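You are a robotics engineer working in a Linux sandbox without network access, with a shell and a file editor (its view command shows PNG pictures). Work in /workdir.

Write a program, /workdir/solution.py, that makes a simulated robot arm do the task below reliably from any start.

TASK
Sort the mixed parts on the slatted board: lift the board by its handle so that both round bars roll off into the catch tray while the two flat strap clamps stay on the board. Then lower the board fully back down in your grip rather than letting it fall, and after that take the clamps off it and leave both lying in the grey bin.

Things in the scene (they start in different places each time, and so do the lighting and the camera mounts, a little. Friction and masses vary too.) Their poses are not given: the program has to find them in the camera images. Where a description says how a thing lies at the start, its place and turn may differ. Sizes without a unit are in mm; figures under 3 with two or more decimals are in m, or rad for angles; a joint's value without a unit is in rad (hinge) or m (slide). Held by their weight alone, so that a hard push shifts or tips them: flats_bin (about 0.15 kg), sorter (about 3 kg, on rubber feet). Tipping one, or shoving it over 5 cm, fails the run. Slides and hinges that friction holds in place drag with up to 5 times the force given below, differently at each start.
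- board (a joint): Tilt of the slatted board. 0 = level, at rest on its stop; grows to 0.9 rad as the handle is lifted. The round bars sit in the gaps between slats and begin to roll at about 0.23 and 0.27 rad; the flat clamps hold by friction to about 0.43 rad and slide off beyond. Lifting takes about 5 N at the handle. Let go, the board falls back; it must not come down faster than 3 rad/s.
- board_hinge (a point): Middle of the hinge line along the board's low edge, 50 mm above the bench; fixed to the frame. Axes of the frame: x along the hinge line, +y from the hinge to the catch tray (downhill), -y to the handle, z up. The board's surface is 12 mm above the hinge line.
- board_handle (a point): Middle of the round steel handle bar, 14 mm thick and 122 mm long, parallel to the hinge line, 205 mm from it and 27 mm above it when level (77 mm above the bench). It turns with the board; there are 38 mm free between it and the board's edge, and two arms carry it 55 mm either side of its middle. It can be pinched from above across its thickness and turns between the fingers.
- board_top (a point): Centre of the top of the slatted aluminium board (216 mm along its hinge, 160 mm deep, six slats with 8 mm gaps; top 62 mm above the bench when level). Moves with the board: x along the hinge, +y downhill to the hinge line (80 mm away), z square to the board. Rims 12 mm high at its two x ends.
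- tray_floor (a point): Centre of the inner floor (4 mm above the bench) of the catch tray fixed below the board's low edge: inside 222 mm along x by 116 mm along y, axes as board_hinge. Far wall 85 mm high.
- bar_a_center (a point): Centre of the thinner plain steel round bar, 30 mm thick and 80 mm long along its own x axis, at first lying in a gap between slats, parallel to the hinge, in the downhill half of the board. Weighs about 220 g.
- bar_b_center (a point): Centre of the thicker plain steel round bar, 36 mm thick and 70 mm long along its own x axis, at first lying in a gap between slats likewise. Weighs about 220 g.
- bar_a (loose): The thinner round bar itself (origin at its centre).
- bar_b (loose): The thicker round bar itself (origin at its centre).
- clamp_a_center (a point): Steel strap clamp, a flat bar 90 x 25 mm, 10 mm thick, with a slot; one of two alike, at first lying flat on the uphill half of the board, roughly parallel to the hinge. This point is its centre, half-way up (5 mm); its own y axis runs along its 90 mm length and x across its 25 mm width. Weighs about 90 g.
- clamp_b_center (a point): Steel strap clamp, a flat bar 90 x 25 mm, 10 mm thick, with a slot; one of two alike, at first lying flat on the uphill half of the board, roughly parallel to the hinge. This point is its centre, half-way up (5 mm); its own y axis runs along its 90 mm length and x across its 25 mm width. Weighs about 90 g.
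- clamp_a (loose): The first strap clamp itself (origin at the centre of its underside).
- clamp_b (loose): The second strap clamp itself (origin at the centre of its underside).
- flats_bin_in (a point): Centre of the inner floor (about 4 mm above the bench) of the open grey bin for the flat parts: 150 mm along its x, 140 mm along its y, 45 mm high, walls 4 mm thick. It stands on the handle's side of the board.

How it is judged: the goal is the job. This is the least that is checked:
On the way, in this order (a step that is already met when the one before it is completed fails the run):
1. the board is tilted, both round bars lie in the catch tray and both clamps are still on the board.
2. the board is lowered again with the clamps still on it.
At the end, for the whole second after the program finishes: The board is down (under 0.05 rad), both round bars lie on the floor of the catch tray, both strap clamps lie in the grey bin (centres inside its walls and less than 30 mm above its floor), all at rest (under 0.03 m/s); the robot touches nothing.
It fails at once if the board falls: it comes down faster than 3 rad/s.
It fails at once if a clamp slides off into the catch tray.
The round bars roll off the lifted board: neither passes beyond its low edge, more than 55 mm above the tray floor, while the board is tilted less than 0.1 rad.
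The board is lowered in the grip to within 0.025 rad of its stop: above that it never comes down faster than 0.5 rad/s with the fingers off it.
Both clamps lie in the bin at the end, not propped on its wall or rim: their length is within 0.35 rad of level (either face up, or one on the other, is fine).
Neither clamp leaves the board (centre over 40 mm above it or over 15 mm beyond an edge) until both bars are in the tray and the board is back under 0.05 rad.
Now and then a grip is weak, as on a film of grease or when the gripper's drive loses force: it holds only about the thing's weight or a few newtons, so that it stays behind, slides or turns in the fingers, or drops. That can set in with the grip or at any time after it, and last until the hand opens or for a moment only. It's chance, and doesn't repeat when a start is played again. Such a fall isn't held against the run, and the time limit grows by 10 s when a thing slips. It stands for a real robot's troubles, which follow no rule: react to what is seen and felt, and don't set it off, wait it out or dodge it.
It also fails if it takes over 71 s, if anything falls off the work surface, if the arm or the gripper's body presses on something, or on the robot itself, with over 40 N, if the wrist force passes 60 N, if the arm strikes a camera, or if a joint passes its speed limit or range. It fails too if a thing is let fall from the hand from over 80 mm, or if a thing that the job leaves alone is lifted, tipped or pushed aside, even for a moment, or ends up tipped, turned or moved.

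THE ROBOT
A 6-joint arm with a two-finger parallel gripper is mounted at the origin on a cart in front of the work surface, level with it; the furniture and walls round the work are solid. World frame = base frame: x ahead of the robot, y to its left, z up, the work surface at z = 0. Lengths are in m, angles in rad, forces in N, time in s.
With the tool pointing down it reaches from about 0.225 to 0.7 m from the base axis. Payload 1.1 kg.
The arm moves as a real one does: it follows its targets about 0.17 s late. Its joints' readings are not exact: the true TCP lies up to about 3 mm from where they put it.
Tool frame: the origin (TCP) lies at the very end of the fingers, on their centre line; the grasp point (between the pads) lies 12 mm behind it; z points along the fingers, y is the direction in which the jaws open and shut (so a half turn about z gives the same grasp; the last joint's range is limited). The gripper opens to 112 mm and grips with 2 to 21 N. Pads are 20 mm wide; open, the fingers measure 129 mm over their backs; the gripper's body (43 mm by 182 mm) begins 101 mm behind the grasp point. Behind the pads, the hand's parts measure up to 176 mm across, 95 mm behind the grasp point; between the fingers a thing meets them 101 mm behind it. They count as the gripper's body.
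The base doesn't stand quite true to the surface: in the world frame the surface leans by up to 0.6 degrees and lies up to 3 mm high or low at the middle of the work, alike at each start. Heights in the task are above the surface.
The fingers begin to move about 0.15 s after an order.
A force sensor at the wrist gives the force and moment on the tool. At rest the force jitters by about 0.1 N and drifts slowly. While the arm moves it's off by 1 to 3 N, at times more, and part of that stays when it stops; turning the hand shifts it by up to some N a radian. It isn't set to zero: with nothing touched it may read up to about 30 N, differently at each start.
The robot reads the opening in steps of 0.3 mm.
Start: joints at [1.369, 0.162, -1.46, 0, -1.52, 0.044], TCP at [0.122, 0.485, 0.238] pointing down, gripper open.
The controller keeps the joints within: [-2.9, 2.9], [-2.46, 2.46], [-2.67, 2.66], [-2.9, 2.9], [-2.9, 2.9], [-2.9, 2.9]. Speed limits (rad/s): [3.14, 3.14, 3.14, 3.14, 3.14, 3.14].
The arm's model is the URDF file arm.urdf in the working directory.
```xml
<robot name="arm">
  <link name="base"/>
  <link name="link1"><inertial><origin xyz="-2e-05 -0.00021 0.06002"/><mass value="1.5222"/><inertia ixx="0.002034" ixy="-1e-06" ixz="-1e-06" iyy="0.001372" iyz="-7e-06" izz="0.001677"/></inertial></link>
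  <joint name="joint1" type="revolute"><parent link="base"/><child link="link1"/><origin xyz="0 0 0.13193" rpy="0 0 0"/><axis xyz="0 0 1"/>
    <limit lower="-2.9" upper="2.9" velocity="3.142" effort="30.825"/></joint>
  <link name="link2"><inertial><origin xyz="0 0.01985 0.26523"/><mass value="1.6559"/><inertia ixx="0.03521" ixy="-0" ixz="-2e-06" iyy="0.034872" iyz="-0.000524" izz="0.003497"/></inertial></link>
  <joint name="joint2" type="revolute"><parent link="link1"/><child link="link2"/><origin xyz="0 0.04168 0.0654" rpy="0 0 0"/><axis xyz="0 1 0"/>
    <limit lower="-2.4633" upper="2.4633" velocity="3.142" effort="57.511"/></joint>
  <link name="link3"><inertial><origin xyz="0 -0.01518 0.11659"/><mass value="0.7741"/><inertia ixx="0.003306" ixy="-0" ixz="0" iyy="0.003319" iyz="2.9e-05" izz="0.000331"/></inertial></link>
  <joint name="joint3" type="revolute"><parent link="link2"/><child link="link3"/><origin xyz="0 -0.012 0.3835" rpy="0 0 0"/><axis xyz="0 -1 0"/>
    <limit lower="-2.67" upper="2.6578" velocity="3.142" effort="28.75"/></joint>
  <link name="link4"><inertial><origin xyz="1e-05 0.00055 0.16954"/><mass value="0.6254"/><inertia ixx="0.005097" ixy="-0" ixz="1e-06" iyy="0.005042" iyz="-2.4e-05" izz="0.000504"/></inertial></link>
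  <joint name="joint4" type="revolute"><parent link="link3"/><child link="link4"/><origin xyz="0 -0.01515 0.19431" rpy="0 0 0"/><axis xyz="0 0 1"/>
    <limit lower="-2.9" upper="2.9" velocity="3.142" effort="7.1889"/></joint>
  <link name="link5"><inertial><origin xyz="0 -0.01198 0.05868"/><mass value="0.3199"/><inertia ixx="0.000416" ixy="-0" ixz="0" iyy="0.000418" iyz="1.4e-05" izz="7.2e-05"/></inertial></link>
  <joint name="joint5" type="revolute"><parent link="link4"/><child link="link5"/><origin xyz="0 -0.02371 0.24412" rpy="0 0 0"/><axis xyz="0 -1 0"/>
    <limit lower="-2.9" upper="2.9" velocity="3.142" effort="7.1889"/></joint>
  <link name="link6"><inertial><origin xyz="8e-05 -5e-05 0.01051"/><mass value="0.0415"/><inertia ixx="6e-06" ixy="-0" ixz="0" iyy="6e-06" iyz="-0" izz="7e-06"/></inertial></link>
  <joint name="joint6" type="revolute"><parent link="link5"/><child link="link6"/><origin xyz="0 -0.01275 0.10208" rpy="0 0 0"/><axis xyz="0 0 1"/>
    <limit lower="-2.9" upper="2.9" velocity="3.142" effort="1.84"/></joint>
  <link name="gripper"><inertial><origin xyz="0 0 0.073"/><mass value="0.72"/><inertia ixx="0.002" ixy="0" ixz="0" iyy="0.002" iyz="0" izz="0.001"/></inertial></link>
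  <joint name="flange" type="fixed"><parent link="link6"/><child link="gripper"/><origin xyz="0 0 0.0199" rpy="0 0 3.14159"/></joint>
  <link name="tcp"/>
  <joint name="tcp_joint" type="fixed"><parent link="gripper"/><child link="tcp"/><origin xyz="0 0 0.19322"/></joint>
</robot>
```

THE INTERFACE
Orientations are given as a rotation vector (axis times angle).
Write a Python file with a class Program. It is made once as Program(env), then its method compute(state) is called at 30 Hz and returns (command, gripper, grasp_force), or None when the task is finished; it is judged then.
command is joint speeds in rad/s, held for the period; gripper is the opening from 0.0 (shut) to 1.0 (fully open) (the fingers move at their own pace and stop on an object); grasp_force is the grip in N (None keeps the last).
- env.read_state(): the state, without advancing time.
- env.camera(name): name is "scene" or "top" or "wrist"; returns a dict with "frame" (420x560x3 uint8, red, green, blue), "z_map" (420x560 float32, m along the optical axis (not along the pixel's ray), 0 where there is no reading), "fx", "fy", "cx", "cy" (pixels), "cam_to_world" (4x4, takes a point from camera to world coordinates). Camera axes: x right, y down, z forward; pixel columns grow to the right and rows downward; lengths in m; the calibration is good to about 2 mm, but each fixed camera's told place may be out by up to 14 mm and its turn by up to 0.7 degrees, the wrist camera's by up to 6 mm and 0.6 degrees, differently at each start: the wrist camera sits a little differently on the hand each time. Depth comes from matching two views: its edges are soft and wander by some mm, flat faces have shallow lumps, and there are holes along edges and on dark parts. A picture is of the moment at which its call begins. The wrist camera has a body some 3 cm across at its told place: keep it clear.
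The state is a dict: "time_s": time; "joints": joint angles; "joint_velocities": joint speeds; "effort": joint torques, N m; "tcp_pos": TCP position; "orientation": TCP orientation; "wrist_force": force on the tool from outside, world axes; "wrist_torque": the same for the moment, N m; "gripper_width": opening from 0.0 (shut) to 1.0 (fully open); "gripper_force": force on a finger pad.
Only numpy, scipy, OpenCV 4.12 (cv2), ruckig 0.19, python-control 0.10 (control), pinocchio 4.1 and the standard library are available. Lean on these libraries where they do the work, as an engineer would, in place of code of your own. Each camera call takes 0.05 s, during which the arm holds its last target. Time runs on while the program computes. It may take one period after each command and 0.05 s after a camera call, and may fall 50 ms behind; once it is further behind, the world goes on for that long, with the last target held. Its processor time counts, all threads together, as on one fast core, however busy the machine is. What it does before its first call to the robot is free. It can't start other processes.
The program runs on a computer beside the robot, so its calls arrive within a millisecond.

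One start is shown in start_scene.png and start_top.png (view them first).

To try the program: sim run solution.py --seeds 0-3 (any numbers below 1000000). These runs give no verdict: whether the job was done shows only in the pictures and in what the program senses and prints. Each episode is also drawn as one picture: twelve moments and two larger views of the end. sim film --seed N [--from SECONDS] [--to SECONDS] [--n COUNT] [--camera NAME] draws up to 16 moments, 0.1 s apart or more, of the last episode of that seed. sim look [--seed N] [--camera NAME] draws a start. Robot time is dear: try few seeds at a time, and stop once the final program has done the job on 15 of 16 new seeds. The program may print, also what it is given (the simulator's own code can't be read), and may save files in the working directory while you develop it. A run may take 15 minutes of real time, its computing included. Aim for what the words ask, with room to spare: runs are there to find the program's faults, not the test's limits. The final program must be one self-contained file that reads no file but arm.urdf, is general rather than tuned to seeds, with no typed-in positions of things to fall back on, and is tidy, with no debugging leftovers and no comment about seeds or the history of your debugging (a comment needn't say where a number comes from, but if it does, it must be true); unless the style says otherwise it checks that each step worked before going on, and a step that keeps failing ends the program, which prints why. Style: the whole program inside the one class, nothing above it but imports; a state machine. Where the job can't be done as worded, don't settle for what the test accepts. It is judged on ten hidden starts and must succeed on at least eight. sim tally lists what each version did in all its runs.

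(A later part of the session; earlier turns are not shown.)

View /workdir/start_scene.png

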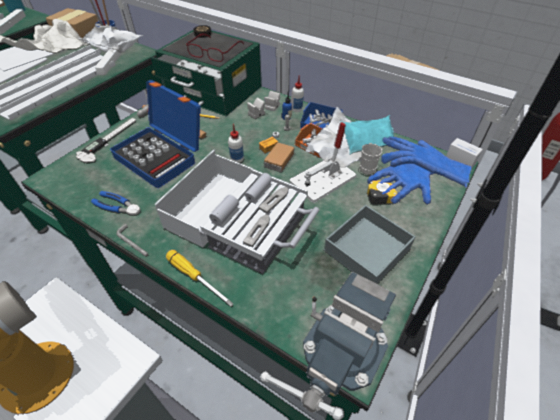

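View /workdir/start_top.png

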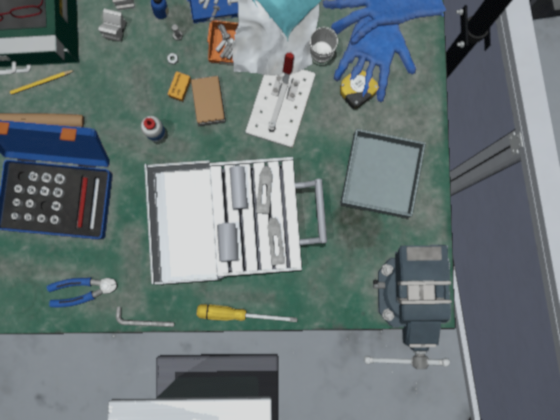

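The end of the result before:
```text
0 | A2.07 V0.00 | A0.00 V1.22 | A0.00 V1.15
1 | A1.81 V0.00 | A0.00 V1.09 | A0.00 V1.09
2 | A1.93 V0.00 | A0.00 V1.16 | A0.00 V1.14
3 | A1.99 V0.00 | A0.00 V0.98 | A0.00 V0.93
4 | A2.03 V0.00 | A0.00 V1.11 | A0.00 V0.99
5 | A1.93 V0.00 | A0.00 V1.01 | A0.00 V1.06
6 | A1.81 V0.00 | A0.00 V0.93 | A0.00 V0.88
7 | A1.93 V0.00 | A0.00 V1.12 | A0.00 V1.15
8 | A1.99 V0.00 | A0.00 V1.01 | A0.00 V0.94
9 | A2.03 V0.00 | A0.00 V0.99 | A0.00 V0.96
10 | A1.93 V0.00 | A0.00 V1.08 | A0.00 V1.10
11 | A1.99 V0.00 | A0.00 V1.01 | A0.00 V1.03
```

```bash
cd /workdir; sim run solution.py --seeds 100-103; sim run solution.py --seeds 104-107
```

```text
seed 100: ran (38.87 s, 1.1 s of it while the program computed)
  peaks (forces smoothed over 0.04 s; joint_speed as a share of its limit): {'wrist_N': 8.44, 'joint_speed': 0.58}
  printed:
    [ 10.0 s] Both bars are in the tray; tilt 0.316 rad.
    [ 13.7 s] The board is down; tilt -0.004 rad.
    [ 16.2 s] Clamps lying in the bin: 0.
    [ 27.1 s] Clamps lying in the bin: 1.
    [ 37.4 s] Clamps lying in the bin: 2.
    [ 37.4 s] Done: bars in the tray, board down, both clamps in the bin.
seed 101: ran (39.25 s, 0.88 s of it while the program computed)
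  peaks (forces smoothed over 0.04 s; joint_speed as a share of its limit): {'wrist_N': 7.52, 'joint_speed': 0.52}
  printed:
    [ 10.0 s] Both bars are in the tray; tilt 0.332 rad.
    [ 13.7 s] The board is down; tilt -0.001 rad.
    [ 16.2 s] Clamps lying in the bin: 0.
    [ 27.2 s] Clamps lying in the bin: 1.
    [ 37.8 s] Clamps lying in the bin: 2.
    [ 37.8 s] Done: bars in the tray, board down, both clamps in the bin.
seed 102: ran (38.22 s, 1.12 s of it while the program computed)
  peaks (forces smoothed over 0.04 s; joint_speed as a share of its limit): {'wrist_N': 8.85, 'joint_speed': 0.53}
  printed:
    [ 10.0 s] Both bars are in the tray; tilt 0.316 rad.
    [ 13.7 s] The board is down; tilt -0.002 rad.
    [ 16.1 s] Clamps lying in the bin: 0.
    [ 26.4 s] Clamps lying in the bin: 1.
    [ 36.7 s] Clamps lying in the bin: 2.
    [ 36.7 s] Done: bars in the tray, board down, both clamps in the bin.
seed 103: ran (39.98 s, 0.92 s of it while the program computed)
  peaks (forces smoothed over 0.04 s; joint_speed as a share of its limit): {'wrist_N': 8.35, 'joint_speed': 0.5}
  printed:
    [  9.8 s] Both bars are in the tray; tilt 0.312 rad.
    [ 13.8 s] The board is down; tilt -0.002 rad.
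    [ 16.4 s] Clamps lying in the bin: 0.
    [ 27.7 s] Clamps lying in the bin: 1.
    [ 38.5 s] Clamps lying in the bin: 2.
    [ 38.5 s] Done: bars in the tray, board down, both clamps in the bin.
seed 100 drawn, picture: /workdir/pics/film_24_100.png
seed 101 drawn, picture: /workdir/pics/film_24_101.png
seed 102 drawn, picture: /workdir/pics/film_24_102.png
seed 103 drawn, picture: /workdir/pics/film_24_103.png
4 run
seed 104: ran (39.65 s, 1.25 s of it while the program computed)
  peaks (forces smoothed over 0.04 s; joint_speed as a share of its limit): {'wrist_N': 9.23, 'joint_speed': 0.54}
  printed:
    [ 10.0 s] Both bars are in the tray; tilt 0.331 rad.
    [ 13.8 s] The board is down; tilt -0.002 rad.
    [ 16.3 s] Clamps lying in the bin: 0.
    [ 27.4 s] Clamps lying in the bin: 1.
    [ 38.0 s] Clamps lying in the bin: 2.
    [ 38.0 s] Done: bars in the tray, board down, both clamps in the bin.
seed 105: ran (38.84 s, 1.11 s of it while the program computed)
  peaks (forces smoothed over 0.04 s; joint_speed as a share of its limit): {'wrist_N': 7.92, 'joint_speed': 0.53}
  printed:
    [ 10.0 s] Both bars are in the tray; tilt 0.312 rad.
    [ 13.9 s] The board is down; tilt 0.001 rad.
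    [ 16.3 s] Clamps lying in the bin: 0.
    [ 27.0 s] Clamps lying in the bin: 1.
    [ 37.3 s] Clamps lying in the bin: 2.
    [ 37.3 s] Done: bars in the tray, board down, both clamps in the bin.
seed 106: ran (39.59 s, 1.09 s of it while the program computed)
  peaks (forces smoothed over 0.04 s; joint_speed as a share of its limit): {'wrist_N': 8.34, 'joint_speed': 0.52}
  printed:
    [ 10.0 s] Both bars are in the tray; tilt 0.313 rad.
    [ 14.0 s] The board is down; tilt -0.000 rad.
    [ 16.6 s] Clamps lying in the bin: 0.
    [ 27.6 s] Clamps lying in the bin: 1.
    [ 38.1 s] Clamps lying in the bin: 2.
    [ 38.1 s] Done: bars in the tray, board down, both clamps in the bin.
seed 107: ran (38.93 s, 1.2 s of it while the program computed)
  peaks (forces smoothed over 0.04 s; joint_speed as a share of its limit): {'wrist_N': 8.72, 'joint_speed': 0.54}
  printed:
    [ 10.1 s] Both bars are in the tray; tilt 0.315 rad.
    [ 14.1 s] The board is down; tilt -0.002 rad.
    [ 16.6 s] Clamps lying in the bin: 0.
    [ 27.1 s] Clamps lying in the bin: 1.
    [ 37.4 s] Clamps lying in the bin: 2.
    [ 37.4 s] Done: bars in the tray, board down, both clamps in the bin.
seed 104 drawn, picture: /workdir/pics/film_28_104.png
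seed 105 drawn, picture: /workdir/pics/film_28_105.png
seed 106 drawn, picture: /workdir/pics/film_28_106.png
seed 107 drawn, picture: /workdir/pics/film_28_107.png
4 run
```

```bash
cd /workdir; sim run solution.py --seeds 108-111; sim run solution.py --seeds 112-115; python3 - <<'E'
import cv2,glob,numpy as np
im=[cv2.imread(sorted(glob.glob(f'pics/film_*_{s}.png'))[-1])[675:] for s in range(100,116)]
im=[np.hstack([i[:330,130:470],i[110:440,740:1130]]) for i in im]
for k in (0,1): cv2.imwrite(f'm{k}.png',np.vstack([np.hstack(im[8*k+2*j:8*k+2*j+2]) for j in range(4)]))
E
sim film --seed 104 --from 6 --to 15 --n 16 --camera scene
```

View /workdir/m0.png

View /workdir/m1.png

```text
seed 108: ran (39.18 s, 1.34 s of it while the program computed)
  peaks (forces smoothed over 0.04 s; joint_speed as a share of its limit): {'wrist_N': 9.39, 'joint_speed': 0.57}
  printed:
    [ 10.2 s] Both bars are in the tray; tilt 0.334 rad.
    [ 14.1 s] The board is down; tilt -0.001 rad.
    [ 16.6 s] Clamps lying in the bin: 0.
    [ 27.1 s] Clamps lying in the bin: 1.
    [ 37.6 s] Clamps lying in the bin: 2.
    [ 37.6 s] Done: bars in the tray, board down, both clamps in the bin.
seed 109: ran (39.62 s, 1.05 s of it while the program computed)
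  peaks (forces smoothed over 0.04 s; joint_speed as a share of its limit): {'wrist_N': 7.37, 'joint_speed': 0.55}
  printed:
    [  9.9 s] Both bars are in the tray; tilt 0.315 rad.
    [ 13.7 s] The board is down; tilt 0.000 rad.
    [ 16.2 s] Clamps lying in the bin: 0.
    [ 27.5 s] Clamps lying in the bin: 1.
    [ 38.1 s] Clamps lying in the bin: 2.
    [ 38.1 s] Done: bars in the tray, board down, both clamps in the bin.
seed 110: ran (39.68 s, 1.07 s of it while the program computed)
  peaks (forces smoothed over 0.04 s; joint_speed as a share of its limit): {'wrist_N': 7.88, 'joint_speed': 0.5}
  printed:
    [  9.9 s] Both bars are in the tray; tilt 0.323 rad.
    [ 13.8 s] The board is down; tilt -0.001 rad.
    [ 16.4 s] Clamps lying in the bin: 0.
    [ 27.6 s] Clamps lying in the bin: 1.
    [ 38.1 s] Clamps lying in the bin: 2.
    [ 38.1 s] Done: bars in the tray, board down, both clamps in the bin.
seed 111: ran (39.35 s, 1.25 s of it while the program computed)
  peaks (forces smoothed over 0.04 s; joint_speed as a share of its limit): {'wrist_N': 7.96, 'joint_speed': 0.56}
  printed:
    [ 10.2 s] Both bars are in the tray; tilt 0.312 rad.
    [ 14.1 s] The board is down; tilt 0.000 rad.
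    [ 16.5 s] Clamps lying in the bin: 0.
    [ 27.5 s] Clamps lying in the bin: 1.
    [ 37.8 s] Clamps lying in the bin: 2.
    [ 37.8 s] Done: bars in the tray, board down, both clamps in the bin.
seed 108 drawn, picture: /workdir/pics/film_32_108.png
seed 109 drawn, picture: /workdir/pics/film_32_109.png
seed 110 drawn, picture: /workdir/pics/film_32_110.png
seed 111 drawn, picture: /workdir/pics/film_32_111.png
4 run
seed 112: ran (39.63 s, 1.27 s of it while the program computed)
  peaks (forces smoothed over 0.04 s; joint_speed as a share of its limit): {'wrist_N': 8.37, 'joint_speed': 0.54}
  printed:
    [ 10.0 s] Both bars are in the tray; tilt 0.319 rad.
    [ 14.0 s] The board is down; tilt -0.000 rad.
    [ 16.5 s] Clamps lying in the bin: 0.
    [ 27.6 s] Clamps lying in the bin: 1.
    [ 38.1 s] Clamps lying in the bin: 2.
    [ 38.1 s] Done: bars in the tray, board down, both clamps in the bin.
seed 113: ran (38.87 s, 0.93 s of it while the program computed)
  peaks (forces smoothed over 0.04 s; joint_speed as a share of its limit): {'wrist_N': 8.2, 'joint_speed': 0.52}
  printed:
    [  9.7 s] Both bars are in the tray; tilt 0.313 rad.
    [ 13.5 s] The board is down; tilt -0.001 rad.
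    [ 15.9 s] Clamps lying in the bin: 0.
    [ 26.9 s] Clamps lying in the bin: 1.
    [ 37.3 s] Clamps lying in the bin: 2.
    [ 37.3 s] Done: bars in the tray, board down, both clamps in the bin.
seed 114: ran (38.89 s, 1.23 s of it while the program computed)
  peaks (forces smoothed over 0.04 s; joint_speed as a share of its limit): {'wrist_N': 7.8, 'joint_speed': 0.53}
  printed:
    [ 10.0 s] Both bars are in the tray; tilt 0.334 rad.
    [ 13.9 s] The board is down; tilt -0.001 rad.
    [ 16.4 s] Clamps lying in the bin: 0.
    [ 27.0 s] Clamps lying in the bin: 1.
    [ 37.3 s] Clamps lying in the bin: 2.
    [ 37.3 s] Done: bars in the tray, board down, both clamps in the bin.
seed 115: ran (38.96 s, 1.02 s of it while the program computed)
  peaks (forces smoothed over 0.04 s; joint_speed as a share of its limit): {'wrist_N': 8.45, 'joint_speed': 0.52}
  printed:
    [ 10.0 s] Both bars are in the tray; tilt 0.313 rad.
    [ 13.9 s] The board is down; tilt -0.001 rad.
    [ 16.5 s] Clamps lying in the bin: 0.
    [ 26.9 s] Clamps lying in the bin: 1.
    [ 37.4 s] Clamps lying in the bin: 2.
    [ 37.4 s] Done: bars in the tray, board down, both clamps in the bin.
seed 112 drawn, picture: /workdir/pics/film_36_112.png
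seed 113 drawn, picture: /workdir/pics/film_36_113.png
seed 114 drawn, picture: /workdir/pics/film_36_114.png
seed 115 drawn, picture: /workdir/pics/film_36_115.png
4 run
picture: /workdir/pics/part_0_104.png
```

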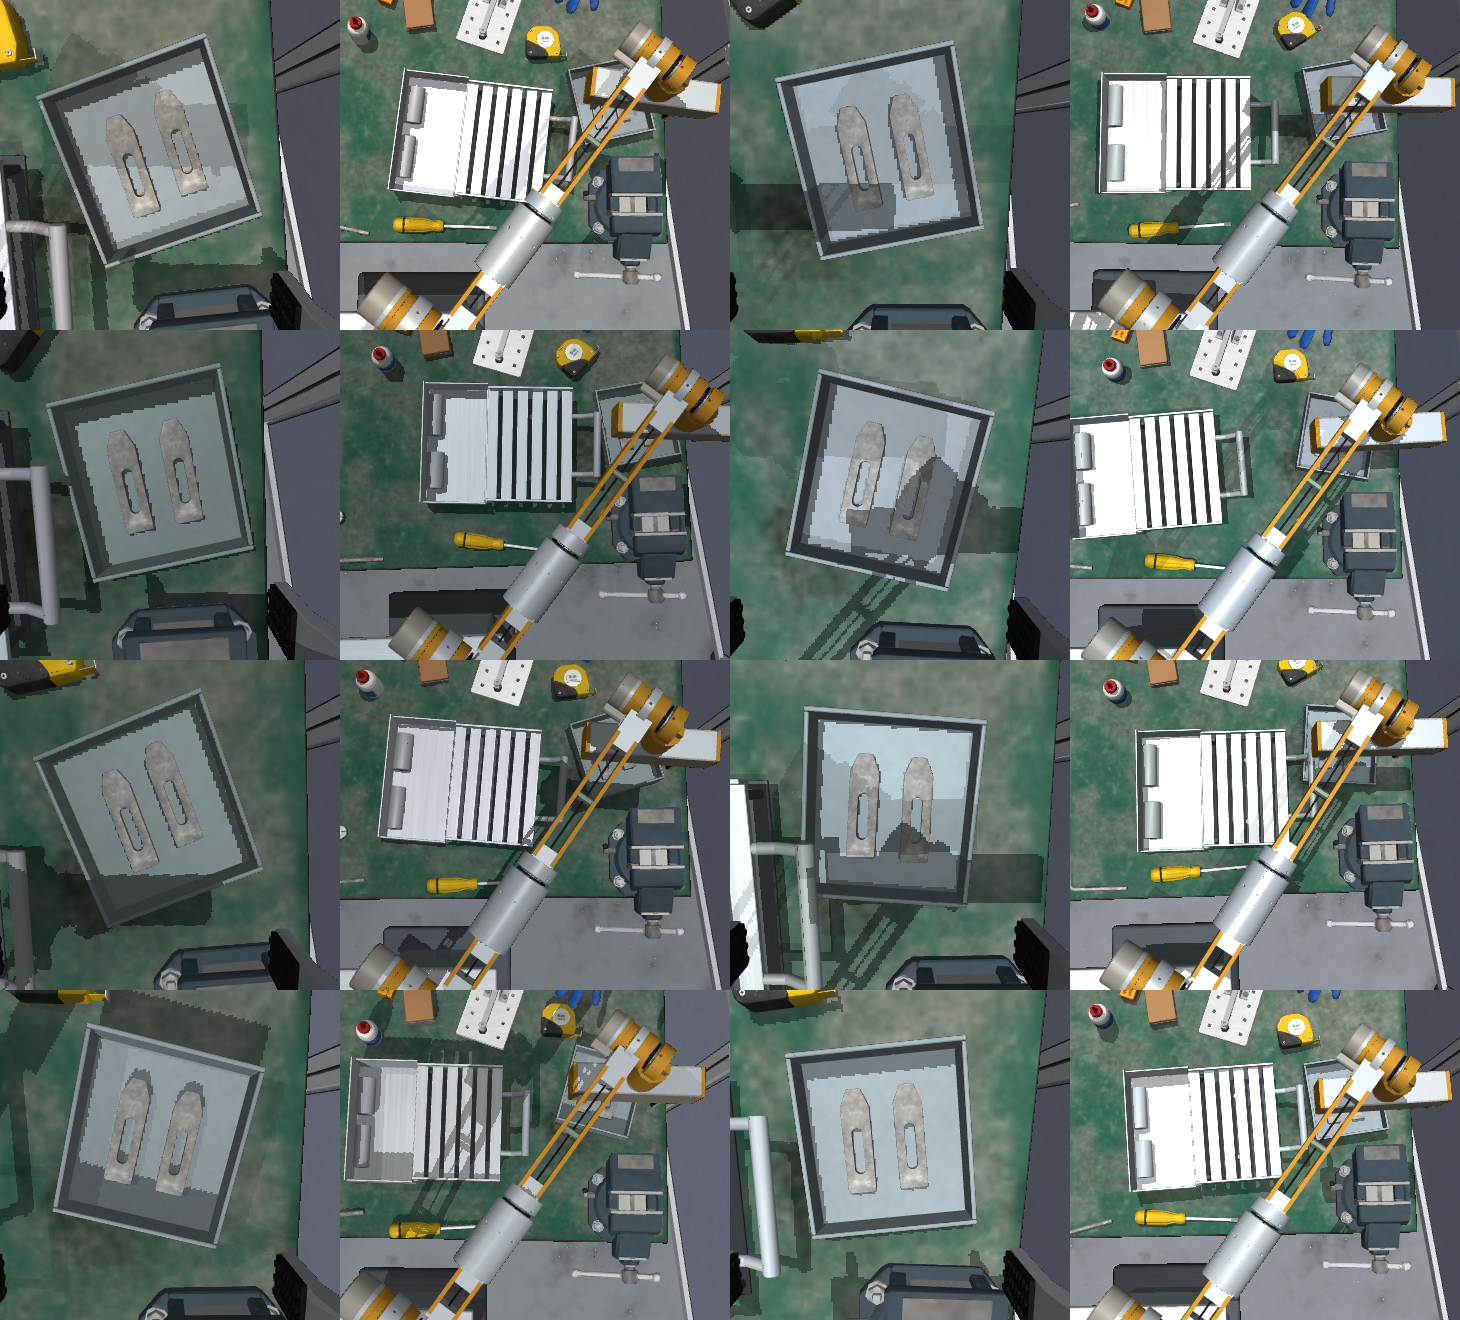

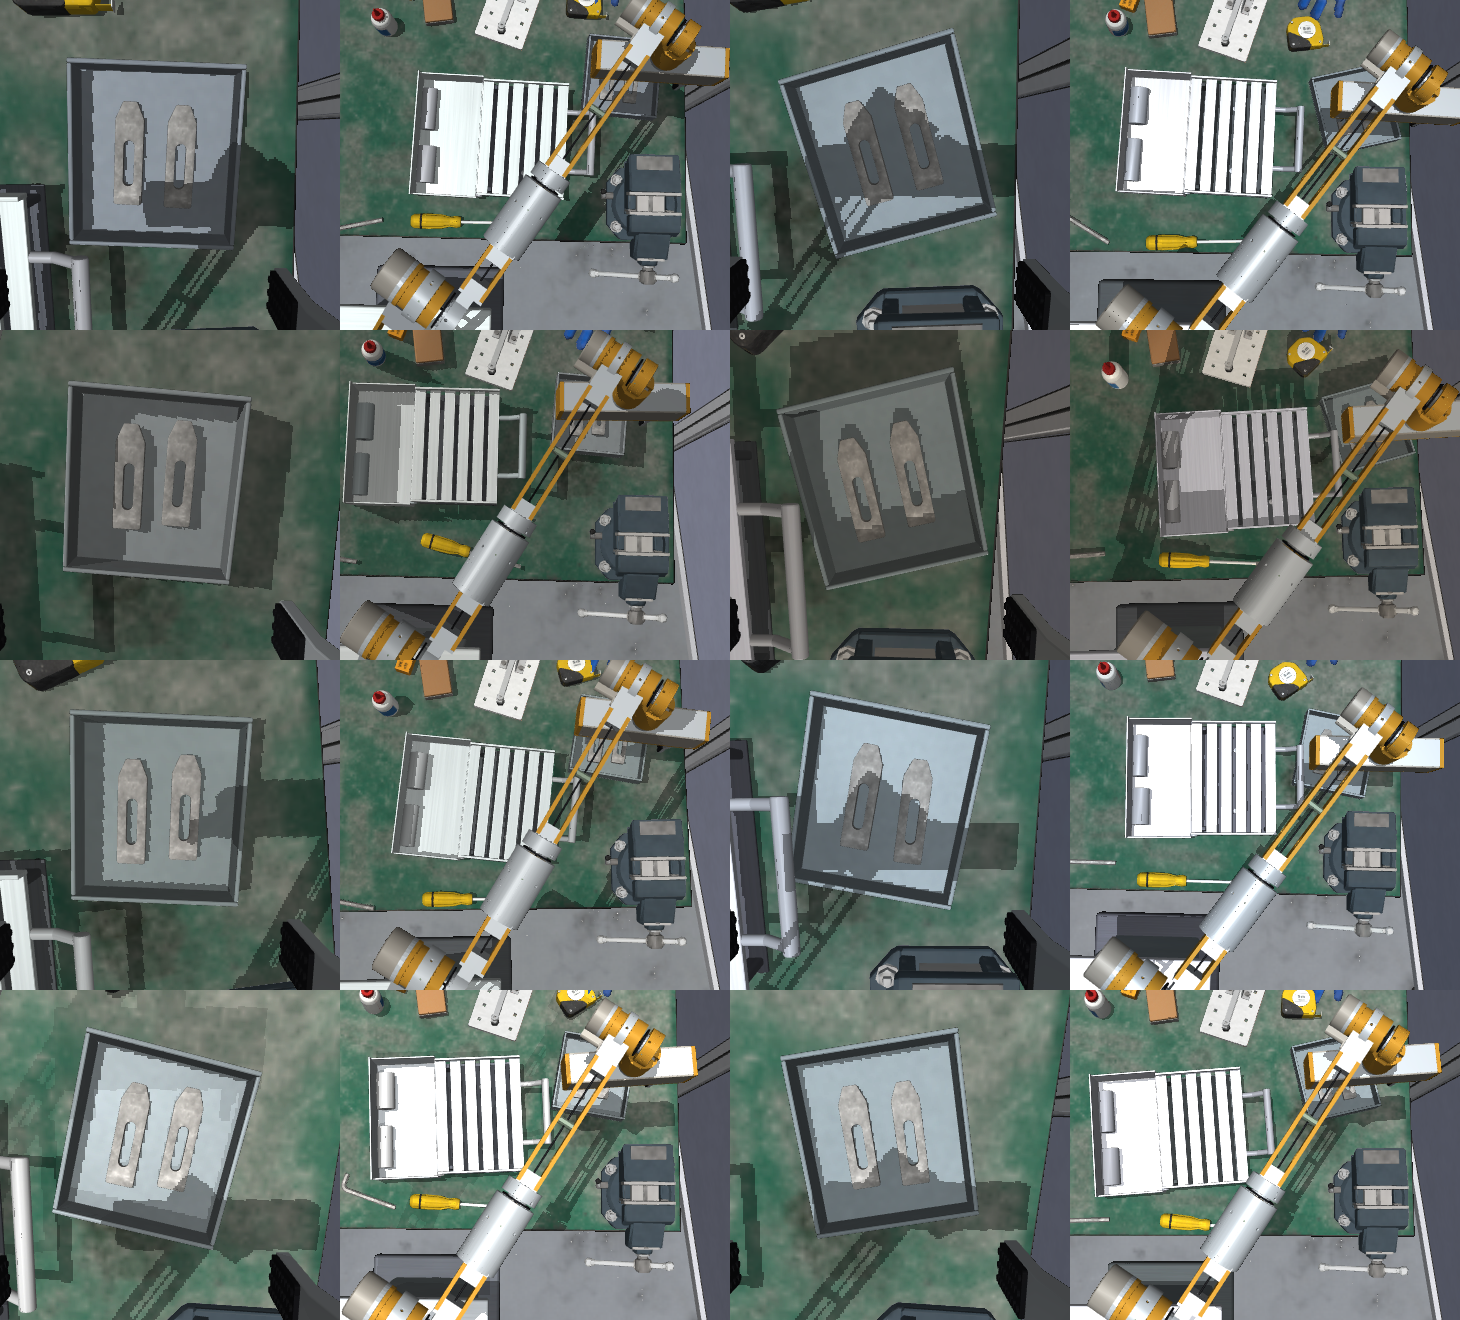

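View /workdir/pics/part_0_104.png

```bash
cd /workdir; sim tally; rm -rf m.png m0.png m1.png m2.png __pycache__ dev; grep -n -i "seed\|debug\|open(" solution.py; wc -l solution.py; ls
```

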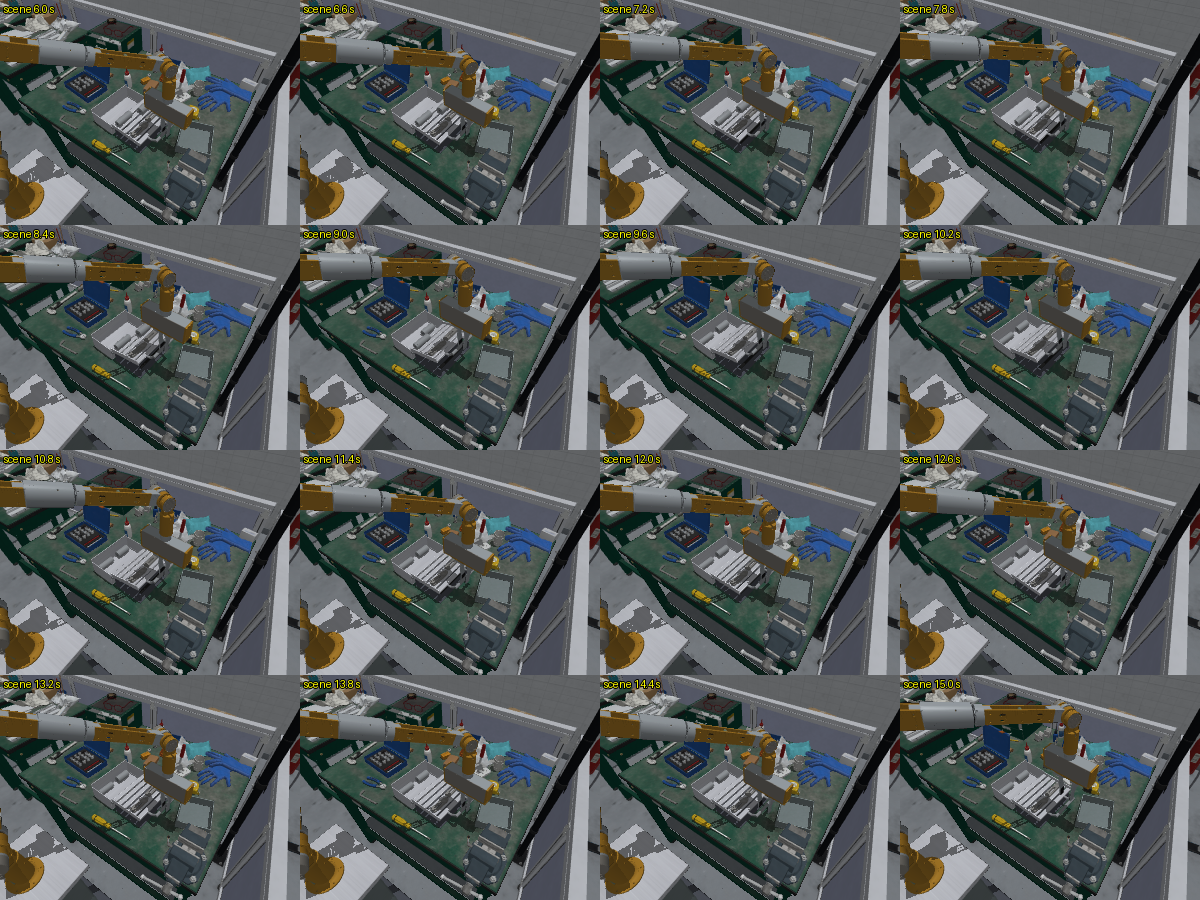

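```text
version 1, dev/cap0.py: 1 runs, on seeds 4; peak wrist force 0 N, highest fall 0 mm, largest shift of a thing to be left alone 0 mm
version 2, dev/cap1.py: 3 runs, on seeds 2-4; peak wrist force 1 N, highest fall 0 mm, largest shift of a thing to be left alone 0 mm
version 3, dev/wrap.py: 1 runs, on seeds 3; peak wrist force 8 N, highest fall 34 mm, largest shift of a thing to be left alone 0 mm
version 4, dev/wrap.py: 4 runs, on seeds 10-13; peak wrist force 10 N, highest fall 41 mm, largest shift of a thing to be left alone 0 mm
version 5, dev/fa.py: 1 runs, on seeds 12; peak wrist force 10 N, highest fall 34 mm, largest shift of a thing to be left alone 0 mm
version 6, dev/fb.py: 1 runs, on seeds 10; peak wrist force 8 N, highest fall 44 mm, largest shift of a thing to be left alone 0 mm
version 7, dev/fa.py: 2 runs, on seeds 12-13; peak wrist force 8 N, highest fall 67 mm, largest shift of a thing to be left alone 0 mm
version 8, dev/fb.py: 2 runs, on seeds 12-13; peak wrist force 8 N, highest fall 75 mm, largest shift of a thing to be left alone 0 mm
version 9, dev/fa.py: 3 runs, on seeds 11-13; peak wrist force 11 N, highest fall 44 mm, largest shift of a thing to be left alone 0 mm
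version 10, dev/ma.py: 1 runs, on seeds 12; peak wrist force 8 N, highest fall 43 mm, largest shift of a thing to be left alone 0 mm
version 11, dev/mb.py: 1 runs, on seeds 12; peak wrist force 8 N, highest fall 42 mm, largest shift of a thing to be left alone 0 mm
version 12, solution.py as it stands: 16 runs, on seeds 100-115; peak wrist force 9 N, highest fall 44 mm, largest shift of a thing to be left alone 0 mm
849 solution.py
arm.urdf
pics
solution.py
start_scene.png
start_top.png
```

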